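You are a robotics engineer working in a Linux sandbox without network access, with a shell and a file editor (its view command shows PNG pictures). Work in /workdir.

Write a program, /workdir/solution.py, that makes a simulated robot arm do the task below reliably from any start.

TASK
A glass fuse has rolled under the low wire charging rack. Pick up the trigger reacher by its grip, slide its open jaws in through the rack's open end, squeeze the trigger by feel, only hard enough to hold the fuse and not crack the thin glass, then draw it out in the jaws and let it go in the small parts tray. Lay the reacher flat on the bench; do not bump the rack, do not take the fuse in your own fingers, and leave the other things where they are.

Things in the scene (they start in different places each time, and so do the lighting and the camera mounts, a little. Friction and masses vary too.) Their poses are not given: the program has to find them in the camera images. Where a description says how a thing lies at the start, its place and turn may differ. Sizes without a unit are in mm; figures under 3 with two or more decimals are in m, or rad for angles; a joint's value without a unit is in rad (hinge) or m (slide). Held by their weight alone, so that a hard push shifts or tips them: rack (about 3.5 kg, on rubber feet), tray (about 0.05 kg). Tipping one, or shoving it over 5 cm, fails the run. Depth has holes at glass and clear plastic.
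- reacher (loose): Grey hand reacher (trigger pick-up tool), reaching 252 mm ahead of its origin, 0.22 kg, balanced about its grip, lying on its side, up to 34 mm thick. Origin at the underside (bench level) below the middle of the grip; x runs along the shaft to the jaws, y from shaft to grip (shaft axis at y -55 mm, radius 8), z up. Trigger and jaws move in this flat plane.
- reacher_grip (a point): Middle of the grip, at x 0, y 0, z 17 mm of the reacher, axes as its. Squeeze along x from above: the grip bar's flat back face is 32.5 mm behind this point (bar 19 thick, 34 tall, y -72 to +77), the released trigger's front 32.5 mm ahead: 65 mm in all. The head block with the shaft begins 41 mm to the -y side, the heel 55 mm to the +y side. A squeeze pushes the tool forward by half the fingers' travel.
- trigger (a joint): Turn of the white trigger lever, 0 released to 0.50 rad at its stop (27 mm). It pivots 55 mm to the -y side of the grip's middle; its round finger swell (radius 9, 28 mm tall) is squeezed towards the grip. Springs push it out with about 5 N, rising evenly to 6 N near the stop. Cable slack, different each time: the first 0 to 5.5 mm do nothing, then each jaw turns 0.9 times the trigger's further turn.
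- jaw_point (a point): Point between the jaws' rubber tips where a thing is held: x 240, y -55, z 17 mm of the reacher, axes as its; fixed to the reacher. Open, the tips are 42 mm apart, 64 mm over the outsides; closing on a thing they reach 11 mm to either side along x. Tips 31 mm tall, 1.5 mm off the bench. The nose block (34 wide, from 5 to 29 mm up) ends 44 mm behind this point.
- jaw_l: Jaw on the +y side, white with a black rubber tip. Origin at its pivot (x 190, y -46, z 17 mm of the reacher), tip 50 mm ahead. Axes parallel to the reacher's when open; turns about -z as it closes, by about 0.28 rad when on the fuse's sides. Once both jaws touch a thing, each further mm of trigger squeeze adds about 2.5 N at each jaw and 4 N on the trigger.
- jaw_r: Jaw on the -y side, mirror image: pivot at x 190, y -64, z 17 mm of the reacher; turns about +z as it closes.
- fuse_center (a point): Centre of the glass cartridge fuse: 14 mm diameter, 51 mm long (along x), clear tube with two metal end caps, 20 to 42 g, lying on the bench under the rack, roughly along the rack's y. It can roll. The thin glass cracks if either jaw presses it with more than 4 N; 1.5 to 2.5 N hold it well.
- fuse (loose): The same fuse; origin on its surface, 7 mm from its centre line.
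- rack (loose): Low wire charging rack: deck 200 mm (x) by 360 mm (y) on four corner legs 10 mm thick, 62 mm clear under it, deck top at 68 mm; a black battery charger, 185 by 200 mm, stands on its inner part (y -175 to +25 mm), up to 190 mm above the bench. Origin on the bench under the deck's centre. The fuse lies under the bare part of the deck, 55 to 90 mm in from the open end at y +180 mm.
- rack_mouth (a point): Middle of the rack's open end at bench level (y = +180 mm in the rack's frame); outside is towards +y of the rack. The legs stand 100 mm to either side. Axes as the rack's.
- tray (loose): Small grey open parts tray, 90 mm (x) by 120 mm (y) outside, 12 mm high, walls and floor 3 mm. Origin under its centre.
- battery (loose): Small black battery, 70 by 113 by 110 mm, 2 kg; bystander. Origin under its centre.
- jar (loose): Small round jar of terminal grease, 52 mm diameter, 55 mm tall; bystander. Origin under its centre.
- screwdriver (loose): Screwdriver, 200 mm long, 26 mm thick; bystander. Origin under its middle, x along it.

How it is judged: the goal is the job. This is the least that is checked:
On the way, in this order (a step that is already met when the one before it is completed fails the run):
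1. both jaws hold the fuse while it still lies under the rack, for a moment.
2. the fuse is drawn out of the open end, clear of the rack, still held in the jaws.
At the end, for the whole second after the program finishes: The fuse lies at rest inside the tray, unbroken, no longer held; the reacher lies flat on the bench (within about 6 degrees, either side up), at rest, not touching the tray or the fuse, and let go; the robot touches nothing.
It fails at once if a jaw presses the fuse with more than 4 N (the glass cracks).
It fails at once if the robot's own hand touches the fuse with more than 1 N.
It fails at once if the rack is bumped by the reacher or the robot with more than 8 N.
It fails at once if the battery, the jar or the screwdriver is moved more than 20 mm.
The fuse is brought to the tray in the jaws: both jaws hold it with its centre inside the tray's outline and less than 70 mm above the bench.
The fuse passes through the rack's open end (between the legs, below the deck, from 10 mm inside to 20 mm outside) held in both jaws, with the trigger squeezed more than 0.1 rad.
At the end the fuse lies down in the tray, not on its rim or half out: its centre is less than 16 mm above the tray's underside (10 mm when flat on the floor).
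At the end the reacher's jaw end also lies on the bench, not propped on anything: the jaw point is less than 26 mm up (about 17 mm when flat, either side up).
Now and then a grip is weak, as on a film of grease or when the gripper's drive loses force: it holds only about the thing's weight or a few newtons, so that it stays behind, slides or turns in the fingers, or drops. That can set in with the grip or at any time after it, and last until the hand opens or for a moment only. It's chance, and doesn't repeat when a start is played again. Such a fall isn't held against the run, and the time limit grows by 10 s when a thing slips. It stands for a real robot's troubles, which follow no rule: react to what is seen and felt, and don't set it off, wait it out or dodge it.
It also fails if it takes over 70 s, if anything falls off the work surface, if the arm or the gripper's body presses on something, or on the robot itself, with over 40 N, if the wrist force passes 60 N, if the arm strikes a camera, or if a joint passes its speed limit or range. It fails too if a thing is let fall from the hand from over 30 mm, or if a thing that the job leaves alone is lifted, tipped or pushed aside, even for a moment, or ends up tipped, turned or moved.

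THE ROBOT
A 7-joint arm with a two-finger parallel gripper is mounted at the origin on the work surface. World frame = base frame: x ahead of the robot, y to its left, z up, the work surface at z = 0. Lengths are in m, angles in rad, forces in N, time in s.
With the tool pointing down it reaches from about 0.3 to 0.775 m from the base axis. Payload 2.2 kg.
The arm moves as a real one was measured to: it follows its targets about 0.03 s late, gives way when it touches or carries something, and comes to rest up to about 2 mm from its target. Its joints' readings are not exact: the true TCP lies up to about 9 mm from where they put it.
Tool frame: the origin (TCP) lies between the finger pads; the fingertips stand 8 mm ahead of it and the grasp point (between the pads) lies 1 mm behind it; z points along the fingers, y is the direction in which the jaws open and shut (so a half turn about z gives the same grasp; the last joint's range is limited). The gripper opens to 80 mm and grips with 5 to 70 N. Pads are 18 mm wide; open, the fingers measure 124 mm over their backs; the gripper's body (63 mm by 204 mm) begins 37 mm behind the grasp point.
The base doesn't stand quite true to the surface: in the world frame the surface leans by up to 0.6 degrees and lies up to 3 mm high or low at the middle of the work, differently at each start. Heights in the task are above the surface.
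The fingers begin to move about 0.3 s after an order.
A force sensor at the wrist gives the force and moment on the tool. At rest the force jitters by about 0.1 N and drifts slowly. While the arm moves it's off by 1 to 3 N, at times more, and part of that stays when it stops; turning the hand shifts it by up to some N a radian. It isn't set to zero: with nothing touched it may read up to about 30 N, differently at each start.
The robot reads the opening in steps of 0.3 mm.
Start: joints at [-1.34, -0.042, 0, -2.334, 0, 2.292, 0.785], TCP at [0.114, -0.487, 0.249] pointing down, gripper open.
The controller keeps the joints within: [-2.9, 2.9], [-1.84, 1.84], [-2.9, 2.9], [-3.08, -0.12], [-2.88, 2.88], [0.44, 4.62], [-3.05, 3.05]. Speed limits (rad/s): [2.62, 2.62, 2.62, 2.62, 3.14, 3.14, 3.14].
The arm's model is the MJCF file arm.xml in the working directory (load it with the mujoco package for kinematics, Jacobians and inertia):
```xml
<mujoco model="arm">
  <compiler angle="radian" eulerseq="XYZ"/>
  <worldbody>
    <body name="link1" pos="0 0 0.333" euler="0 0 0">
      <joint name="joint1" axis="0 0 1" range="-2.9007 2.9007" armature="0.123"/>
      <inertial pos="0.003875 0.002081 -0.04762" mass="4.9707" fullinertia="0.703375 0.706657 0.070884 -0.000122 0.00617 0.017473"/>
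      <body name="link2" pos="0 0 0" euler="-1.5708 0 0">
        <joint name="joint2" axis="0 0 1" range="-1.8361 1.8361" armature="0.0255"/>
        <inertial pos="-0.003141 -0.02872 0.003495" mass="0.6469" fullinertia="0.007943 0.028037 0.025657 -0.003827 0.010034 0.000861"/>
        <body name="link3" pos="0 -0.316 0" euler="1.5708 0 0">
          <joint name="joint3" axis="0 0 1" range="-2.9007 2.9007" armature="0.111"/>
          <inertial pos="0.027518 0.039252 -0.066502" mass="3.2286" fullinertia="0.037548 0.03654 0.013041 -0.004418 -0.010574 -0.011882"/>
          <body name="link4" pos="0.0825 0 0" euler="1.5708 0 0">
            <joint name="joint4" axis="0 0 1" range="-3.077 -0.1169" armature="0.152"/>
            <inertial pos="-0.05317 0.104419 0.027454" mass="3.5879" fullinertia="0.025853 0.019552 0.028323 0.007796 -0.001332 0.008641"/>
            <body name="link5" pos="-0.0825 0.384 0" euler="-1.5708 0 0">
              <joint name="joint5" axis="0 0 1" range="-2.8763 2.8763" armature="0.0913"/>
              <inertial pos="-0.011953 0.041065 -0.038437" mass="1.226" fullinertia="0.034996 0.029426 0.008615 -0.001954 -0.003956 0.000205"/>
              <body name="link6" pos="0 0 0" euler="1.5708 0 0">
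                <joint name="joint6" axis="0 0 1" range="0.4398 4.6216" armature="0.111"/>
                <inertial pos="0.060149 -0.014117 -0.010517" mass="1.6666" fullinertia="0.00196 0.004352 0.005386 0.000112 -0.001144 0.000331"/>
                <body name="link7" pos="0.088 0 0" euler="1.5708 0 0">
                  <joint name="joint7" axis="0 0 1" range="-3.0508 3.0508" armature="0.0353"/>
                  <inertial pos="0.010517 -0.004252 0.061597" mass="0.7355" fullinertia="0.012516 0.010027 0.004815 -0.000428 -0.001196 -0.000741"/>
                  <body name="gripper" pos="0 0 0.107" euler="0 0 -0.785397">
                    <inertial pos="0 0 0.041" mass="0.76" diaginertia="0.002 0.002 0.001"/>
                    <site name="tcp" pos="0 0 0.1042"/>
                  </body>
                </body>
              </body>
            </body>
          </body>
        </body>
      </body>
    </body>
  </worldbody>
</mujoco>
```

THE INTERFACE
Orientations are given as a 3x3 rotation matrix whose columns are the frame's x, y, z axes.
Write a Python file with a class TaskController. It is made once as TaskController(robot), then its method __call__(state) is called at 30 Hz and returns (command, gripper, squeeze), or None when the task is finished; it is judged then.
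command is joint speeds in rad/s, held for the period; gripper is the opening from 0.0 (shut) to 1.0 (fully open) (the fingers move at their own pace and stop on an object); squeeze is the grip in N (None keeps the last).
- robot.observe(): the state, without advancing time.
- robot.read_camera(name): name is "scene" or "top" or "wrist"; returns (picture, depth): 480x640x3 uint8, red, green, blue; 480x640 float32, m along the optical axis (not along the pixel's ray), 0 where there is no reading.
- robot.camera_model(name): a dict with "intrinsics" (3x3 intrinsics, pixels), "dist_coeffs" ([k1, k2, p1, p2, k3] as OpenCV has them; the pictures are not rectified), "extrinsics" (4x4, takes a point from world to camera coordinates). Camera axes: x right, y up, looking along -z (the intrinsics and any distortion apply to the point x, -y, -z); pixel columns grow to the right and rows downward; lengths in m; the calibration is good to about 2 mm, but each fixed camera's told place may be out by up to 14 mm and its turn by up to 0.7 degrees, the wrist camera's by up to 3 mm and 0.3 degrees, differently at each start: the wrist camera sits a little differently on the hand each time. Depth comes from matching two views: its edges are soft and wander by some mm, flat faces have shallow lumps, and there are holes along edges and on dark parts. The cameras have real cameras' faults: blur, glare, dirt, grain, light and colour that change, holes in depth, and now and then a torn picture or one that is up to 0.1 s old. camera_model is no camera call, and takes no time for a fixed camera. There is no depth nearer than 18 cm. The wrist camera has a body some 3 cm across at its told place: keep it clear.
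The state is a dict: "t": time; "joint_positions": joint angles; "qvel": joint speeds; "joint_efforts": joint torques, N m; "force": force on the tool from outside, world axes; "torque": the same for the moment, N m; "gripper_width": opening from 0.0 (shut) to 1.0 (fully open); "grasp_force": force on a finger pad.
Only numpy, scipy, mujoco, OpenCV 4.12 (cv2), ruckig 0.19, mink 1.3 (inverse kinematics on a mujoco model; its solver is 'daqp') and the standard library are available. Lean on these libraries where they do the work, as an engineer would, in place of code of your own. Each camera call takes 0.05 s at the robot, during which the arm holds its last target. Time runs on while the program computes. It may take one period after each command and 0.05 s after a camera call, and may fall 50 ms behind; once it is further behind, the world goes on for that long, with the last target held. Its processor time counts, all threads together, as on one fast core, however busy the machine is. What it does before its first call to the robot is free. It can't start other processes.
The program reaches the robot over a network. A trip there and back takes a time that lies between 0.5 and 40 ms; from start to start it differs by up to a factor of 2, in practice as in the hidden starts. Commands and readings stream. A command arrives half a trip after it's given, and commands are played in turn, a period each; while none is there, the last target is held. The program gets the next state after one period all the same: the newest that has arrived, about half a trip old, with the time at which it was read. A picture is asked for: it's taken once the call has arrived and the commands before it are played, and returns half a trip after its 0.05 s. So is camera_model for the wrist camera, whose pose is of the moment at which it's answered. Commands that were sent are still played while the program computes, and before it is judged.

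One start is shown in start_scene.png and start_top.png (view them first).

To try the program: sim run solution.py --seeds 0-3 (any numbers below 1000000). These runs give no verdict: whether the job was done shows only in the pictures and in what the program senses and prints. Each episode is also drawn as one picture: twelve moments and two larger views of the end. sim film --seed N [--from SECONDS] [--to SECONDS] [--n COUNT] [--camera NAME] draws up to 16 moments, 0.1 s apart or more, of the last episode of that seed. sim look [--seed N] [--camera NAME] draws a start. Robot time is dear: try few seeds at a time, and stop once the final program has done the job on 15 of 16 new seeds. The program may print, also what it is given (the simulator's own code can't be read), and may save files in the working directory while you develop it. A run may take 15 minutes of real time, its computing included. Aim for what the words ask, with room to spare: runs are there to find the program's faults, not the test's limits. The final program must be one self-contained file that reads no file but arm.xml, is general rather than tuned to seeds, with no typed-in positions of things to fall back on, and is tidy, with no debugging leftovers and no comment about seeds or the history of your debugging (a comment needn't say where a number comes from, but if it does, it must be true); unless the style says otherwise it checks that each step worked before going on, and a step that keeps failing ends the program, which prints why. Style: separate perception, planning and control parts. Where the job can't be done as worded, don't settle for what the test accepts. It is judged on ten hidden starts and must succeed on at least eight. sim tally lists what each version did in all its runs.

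```bash
cd /workdir; ls -la; sim --help; nproc; python -V
```

View /workdir/start_scene.png

View /workdir/start_top.png

```text
total 688
drwxr-xr-x  3 agent agent   4096 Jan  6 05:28 .
drwxr-xr-x 23 root  root    4096 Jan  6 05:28 ..
-rw-r--r--  1 agent agent   2539 Jan  1  1970 arm.xml
drwxr-xr-x  2 agent agent   4096 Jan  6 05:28 pics
-rw-r--r--  1 agent agent 391616 Jan  1  1970 start_scene.png
-rw-r--r--  1 agent agent 294017 Jan  1  1970 start_top.png
usage: sim [-h] {run,look,film,tally} ...

positional arguments:
  {run,look,film,tally}

options:
  -h, --help            show this help message and exit
4
Python 3.13.15
```

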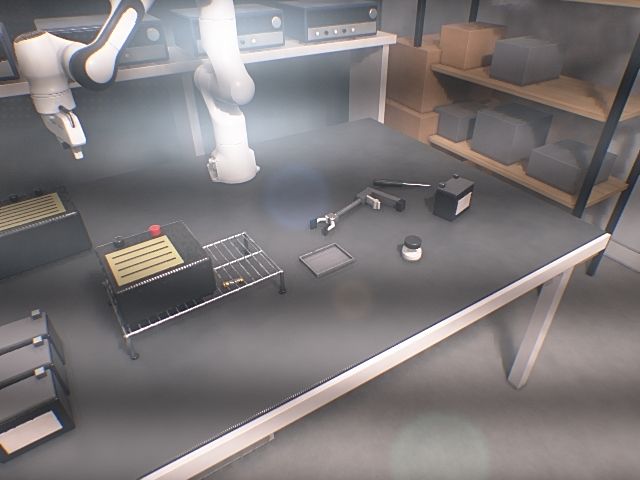

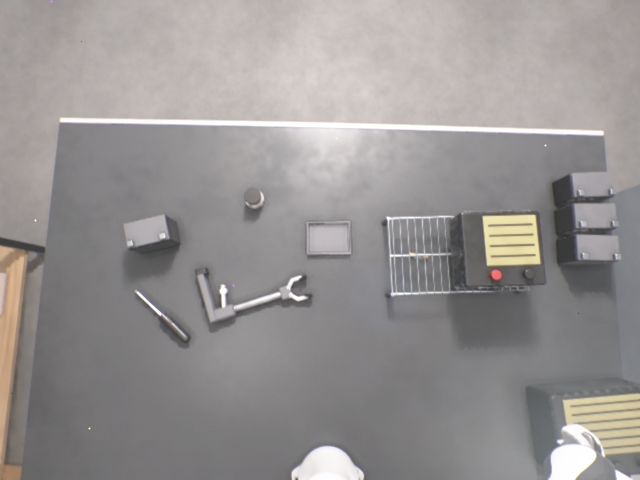

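```bash
cd /workdir; for c in run look film tally; do sim $c --help; done; ls pics; sim look --seed 1 --camera top; sim look --seed 2 --camera top; ls pics; pip list 2>/dev/null
```

```text
usage: sim run [-h] [--seeds SEEDS] [--film] program

positional arguments:
  program

options:
  -h, --help     show this help message and exit
  --seeds SEEDS
  --film
usage: sim look [-h] [--seed SEED] [--camera CAMERA]

options:
  -h, --help       show this help message and exit
  --seed SEED
  --camera CAMERA
usage: sim film [-h] [--seed SEED] [--from START] [--to STOP] [--n N]
                [--camera CAMERA]

options:
  -h, --help       show this help message and exit
  --seed SEED
  --from START
  --to STOP
  --n N
  --camera CAMERA
usage: sim tally [-h] [program]

positional arguments:
  program

options:
  -h, --help  show this help message and exit
picture: /workdir/pics/look_1.png
picture: /workdir/pics/look_2.png
look_1.png
look_2.png
```

```bash
cd /workdir; for s in 3 4 5 6 7 8 9 10 11 12; do sim look --seed $s --camera top; done; python -c "
import cv2,numpy as np
ims=[cv2.imread(f'pics/look_{s}.png') for s in range(1,13)]
print(ims[0].shape)
cv2.imwrite('pics/m.png',np.vstack([np.hstack(ims[i*3:i*3+3]) for i in range(4)]))"
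```

View /workdir/pics/m.png

```text
picture: /workdir/pics/look_3.png
picture: /workdir/pics/look_4.png
picture: /workdir/pics/look_5.png
picture: /workdir/pics/look_6.png
picture: /workdir/pics/look_7.png
picture: /workdir/pics/look_8.png
picture: /workdir/pics/look_9.png
picture: /workdir/pics/look_10.png
picture: /workdir/pics/look_11.png
picture: /workdir/pics/look_12.png
(480, 640, 3)
```

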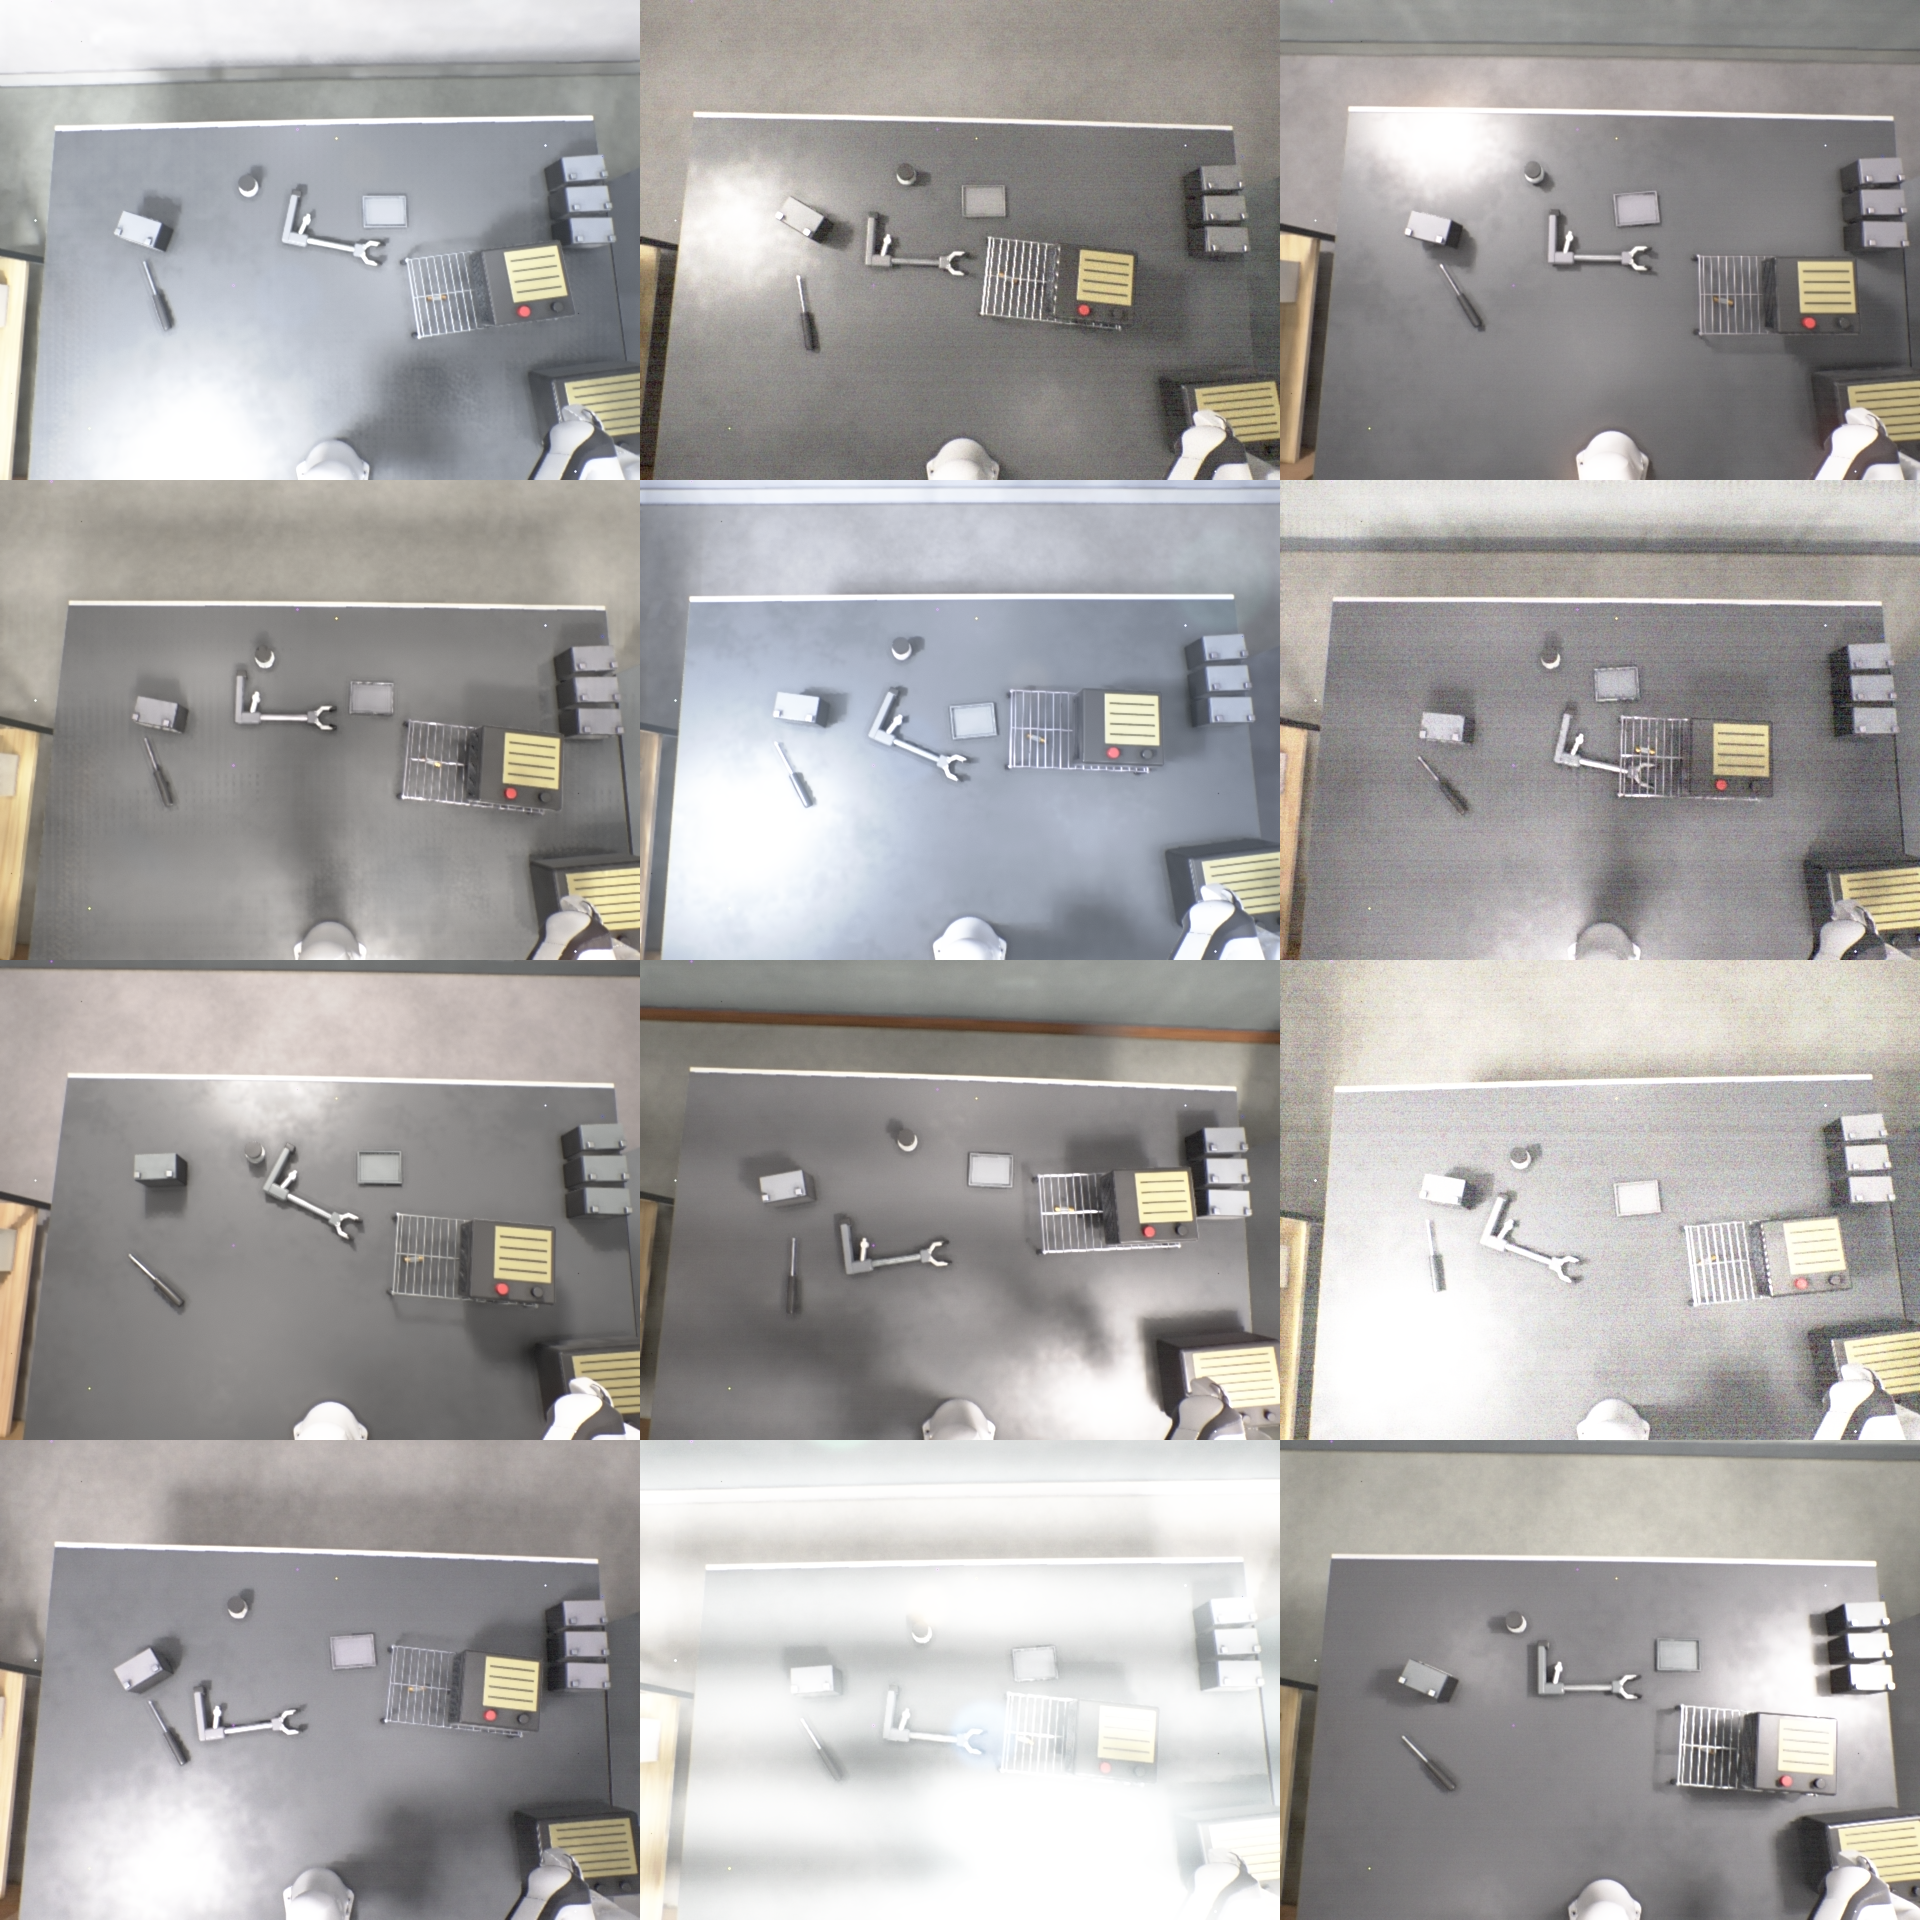

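```bash
cd /workdir; mkdir -p data; cat > probe0.py <<'E'
import numpy as np, pickle, mujoco,os,sys
np.set_printoptions(precision=4,suppress=True)
class TaskController:
    def __init__(s,robot):
        s.r=robot
    def __call__(s,st):
        print(st)
        m=mujoco.MjModel.from_xml_path('arm.xml');d=mujoco.MjData(m);d.qpos[:]=st['joint_positions'];mujoco.mj_forward(m,d)
        T=np.eye(4);T[:3,:3]=d.site_xmat[0].reshape(3,3);T[:3,3]=d.site_xpos[0];print(T)
        o={}
        for c in ['top','scene','wrist']:
            cm=s.r.camera_model(c);print(c,cm);o[c]=(s.r.read_camera(c),cm)
            print(np.linalg.inv(cm['extrinsics']))
        print(np.linalg.inv(T)@np.linalg.inv(cm['extrinsics']))
        pickle.dump(o,open('data/p0.pkl','wb'))
        print(os.getcwd())
        return None
E
sim run probe0.py --seeds 0; ls data pics
```

```text
seed 0: ran (1.56 s)
  peaks (forces smoothed over 0.04 s; joint_speed as a share of its limit): {'wrist_N': 0.05, 'joint_speed': 0.0}
  printed:
    {'t': 0.0, 'joint_positions': array([-1.3401, -0.0425,  0.0001, -2.3358, -0.    ,  2.2923,  0.7854]), 'qvel': array([-0.0014, -0.0003, -0.001 ,  0.001 ,  0.0012,  0.0019, -0.0002]), 'joint_efforts': array([ -0.0422, -26.7685,  -0.0779,  21.5506,   0.4833,   2.5065,
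            -0.0687]), 'force': array([  7.9054,  15.1988, -25.4583]), 'torque': array([ 0.5344, -0.02  ,  0.1509]), 'grasp_force': 0.0, 'gripper_width': 1.0008819875776398}
    [[ 0.2288 -0.9735 -0.0002  0.1143]
     [-0.9735 -0.2288  0.001  -0.4861]
     [-0.0011  0.     -1.      0.2489]
     [ 0.      0.      0.      1.    ]]
    top {'intrinsics': array([[434.11,   0.  , 315.58],
           [  0.  , 433.57, 241.48],
           [  0.  ,   0.  ,   1.  ]]), 'dist_coeffs': array([-0.0552,  0.0623, -0.0002,  0.0015, -0.0211]), 'extrinsics': array([[-0.013 , -0.9999, -0.0043,  0.0338],
           [ 0.9894, -0.0135,  0.1446, -0.5955],
           [-0.1446, -0.0024,  0.9895, -1.1043],
           [ 0.    ,  0.    ,  0.    ,  1.    ]])}
    [[-0.013   0.9894 -0.1446  0.4299]
     [-0.9999 -0.0135 -0.0024  0.0231]
     [-0.0043  0.1446  0.9895  1.179 ]
     [ 0.      0.      0.      1.    ]]
    scene {'intrinsics': array([[431.4   ,   0.    , 329.1467],
           [  0.    , 430.9333, 240.1   ],
           [  0.    ,   0.    ,   1.    ]]), 'dist_coeffs': array([-0.0546,  0.0641,  0.0003, -0.    , -0.0207]), 'extrinsics': array([[ 0.5419,  0.8404,  0.0102, -0.3491],
           [-0.488 ,  0.3047,  0.8179,  0.226 ],
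           [ 0.6842, -0.4483,  0.5752, -1.5968],
           [ 0.    ,  0.    ,  0.    ,  1.    ]])}
    [[ 0.5419 -0.488   0.6842  1.392 ]
     [ 0.8404  0.3047 -0.4483 -0.4913]
     [ 0.0102  0.8179  0.5752  0.7373]
     [ 0.      0.      0.      1.    ]]
    wrist {'intrinsics': array([[333.7333,   0.    , 319.5   ],
           [  0.    , 338.4667, 239.5   ],
           [  0.    ,   0.    ,   1.    ]]), 'dist_coeffs': array([-0.0428, -0.001 ,  0.    ,  0.    ,  0.    ]), 'extrinsics': array([[-0.9735, -0.2285, -0.    ,  0.006 ],
           [ 0.2142, -0.9123, -0.349 , -0.423 ],
           [ 0.0797, -0.3398,  0.9371, -0.5137],
           [ 0.    ,  0.    ,  0.    ,  1.    ]])}
    [[-0.9735  0.2142  0.0797  0.1374]
     [-0.2285 -0.9123 -0.3398 -0.5591]
     [-0.     -0.349   0.9371  0.3338]
     [ 0.      0.      0.      1.    ]]
    [[-0.0002  0.9375  0.3481  0.0762]
     [ 1.      0.0002  0.0001 -0.0058]
     [ 0.      0.3481 -0.9375 -0.085 ]
     [ 0.      0.      0.      1.    ]]
    /workdir
1 run
data:
p0.pkl

pics:
look_1.png
look_10.png
look_11.png
look_12.png
look_2.png
look_3.png
look_4.png
look_5.png
look_6.png
look_7.png
look_8.png
look_9.png
m.png
```

```bash
cd /workdir; cat > probe1.py <<'E'
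import numpy as np, pickle, mujoco,os,sys,time
from scipy.spatial.transform import Rotation as Rot
class TaskController:
    def __init__(s,robot):
        s.r=robot; s.m=mujoco.MjModel.from_xml_path('arm.xml'); s.d=mujoco.MjData(s.m); s.g=s.run(); s.o=[]
    def fk(s,q):
        s.d.qpos[:]=q;mujoco.mj_kinematics(s.m,s.d);mujoco.mj_comPos(s.m,s.d)
        T=np.eye(4);T[:3,:3]=s.d.site_xmat[0].reshape(3,3);T[:3,3]=s.d.site_xpos[0];return T
    def ik(s,p,R,q):
        q=q.copy()
        for i in range(200):
            T=s.fk(q);J=np.zeros((6,7));mujoco.mj_jacSite(s.m,s.d,J[:3],J[3:],0)
            e=np.r_[p-T[:3,3],Rot.from_matrix(R@T[:3,:3].T).as_rotvec()]
            J[:,2]=0
            q+=.3*J.T@np.linalg.solve(J@J.T+1e-4*np.eye(6),e)
        return q
    def go(s,p,tilt=0):
        R=Rot.from_euler('y',-tilt).as_matrix()@np.diag([1.,-1,-1])
        q1=s.ik(np.array(p),R,np.array([np.arctan2(p[1],p[0]),0,0,-2,0,2,.8]));q0=s.q.copy()
        n=int(max(.8,np.abs(q1-q0).max()*1.875/1.5)*30)
        for i in range(1,n+1):
            u=i/n;q=q0+(q1-q0)*(10*u**3-15*u**4+6*u**5);v=(q-s.q)*30;s.q=q;yield v,1.,None
        for i in range(8): yield np.zeros(7),1.,None
        print(s.st['t'],np.round(1000*(s.fk(s.st['joint_positions'])[:3,3]-p),1))
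    def snap(s,c):
        cm=s.r.camera_model(c);im,dp=s.r.read_camera(c);s.o.append(dict(name=c,cm=cm,im=im,dp=dp,T=s.fk(s.st['joint_positions'])))
    def run(s):
        s.q=s.st['joint_positions'].copy()
        s.snap('top');s.snap('top');s.snap('scene')
        for p,t in [((.44,-.13,.33),.35),((.44,-.1,.19),.35),((.46,.03,.42),.35),((.46,.18,.25),.35)]:
            yield from s.go(p,t);s.snap('wrist');s.snap('wrist')
        k=len(os.listdir('data'));pickle.dump(s.o,open(f'data/a{k}.pkl','wb'));print(k)
    def __call__(s,st):
        s.st=st
        return next(s.g,None)
E
rm data/*; for s in 0 6 9 11; do sim run probe1.py --seeds $s; done; ls data
cat > v.py <<'E'
import pickle,cv2,numpy as np,sys
def height(o):
    cm=o['cm'];K=cm['intrinsics'];u,v=np.meshgrid(np.arange(640.),np.arange(480.))
    n=cv2.undistortPoints(np.stack([u,v],-1).reshape(-1,1,2),K,cm['dist_coeffs']).reshape(480,640,2)
    P=np.dstack([n[...,0],-n[...,1],-np.ones((480,640))])*o['dp'][...,None];T=np.linalg.inv(cm['extrinsics'])
    return P@T[:3,:3].T+T[:3,3]
def hv(o):
    z=height(o)[...,2];c=cv2.applyColorMap(np.clip((z+.015)/.1*255,0,255).astype(np.uint8),cv2.COLORMAP_TURBO);c[o['dp']==0]=0;return c
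if __name__=='__main__':
    O=pickle.load(open(sys.argv[1],'rb'));idx=[int(a) for a in sys.argv[2:]]
    cv2.imwrite('pics/v.png',np.hstack([np.vstack([O[i]['im'][...,::-1],hv(O[i])]) for i in idx]))
E
python v.py data/a0.pkl 0 2 7; cp pics/v.png pics/v1.png;python v.py data/a0.pkl 3 5 9
```

View /workdir/pics/v1.png

View /workdir/pics/v.png

```text
seed 0: ran (7.16 s)
  peaks (forces smoothed over 0.04 s; joint_speed as a share of its limit): {'wrist_N': 4.67, 'joint_speed': 0.59}
  printed:
    1.7583 [-0.1 -0.4  0.3]
    3.0417 [ 0.5  0.1 -0. ]
    4.3583 [ 0.4 -0.1 -0.7]
    5.6333 [0.5 0.1 0.2]
    0
seed 0 drawn, picture: /workdir/pics/film_2_0.png
1 run
seed 6: ran (7.1 s)
  peaks (forces smoothed over 0.04 s; joint_speed as a share of its limit): {'wrist_N': 4.65, 'joint_speed': 0.59}
  printed:
    1.75 [-0.1 -0.3  0.3]
    3.0167 [ 0.5  0.1 -0. ]
    4.3167 [ 0.4 -0.  -0.7]
    5.5833 [0.5 0.1 0.3]
    1
seed 6 drawn, picture: /workdir/pics/film_3_6.png
1 run
seed 9: ran (6.95 s)
  peaks (forces smoothed over 0.04 s; joint_speed as a share of its limit): {'wrist_N': 4.65, 'joint_speed': 0.59}
  printed:
    1.725 [-0.1 -0.4  0.3]
    2.9667 [ 0.4  0.1 -0.1]
    4.2333 [ 0.4 -0.1 -0.6]
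    5.475 [0.5 0.1 0.3]
    2
seed 9 drawn, picture: /workdir/pics/film_4_9.png
1 run
seed 11: ran (6.96 s)
  peaks (forces smoothed over 0.04 s; joint_speed as a share of its limit): {'wrist_N': 4.67, 'joint_speed': 0.59}
  printed:
    1.7333 [-0.1 -0.4  0.3]
    2.9667 [ 0.5  0.1 -0. ]
    4.2417 [ 0.4 -0.1 -0.6]
    5.4833 [0.5 0.1 0.3]
    3
seed 11 drawn, picture: /workdir/pics/film_5_11.png
1 run
a0.pkl
a1.pkl
a2.pkl
a3.pkl
```

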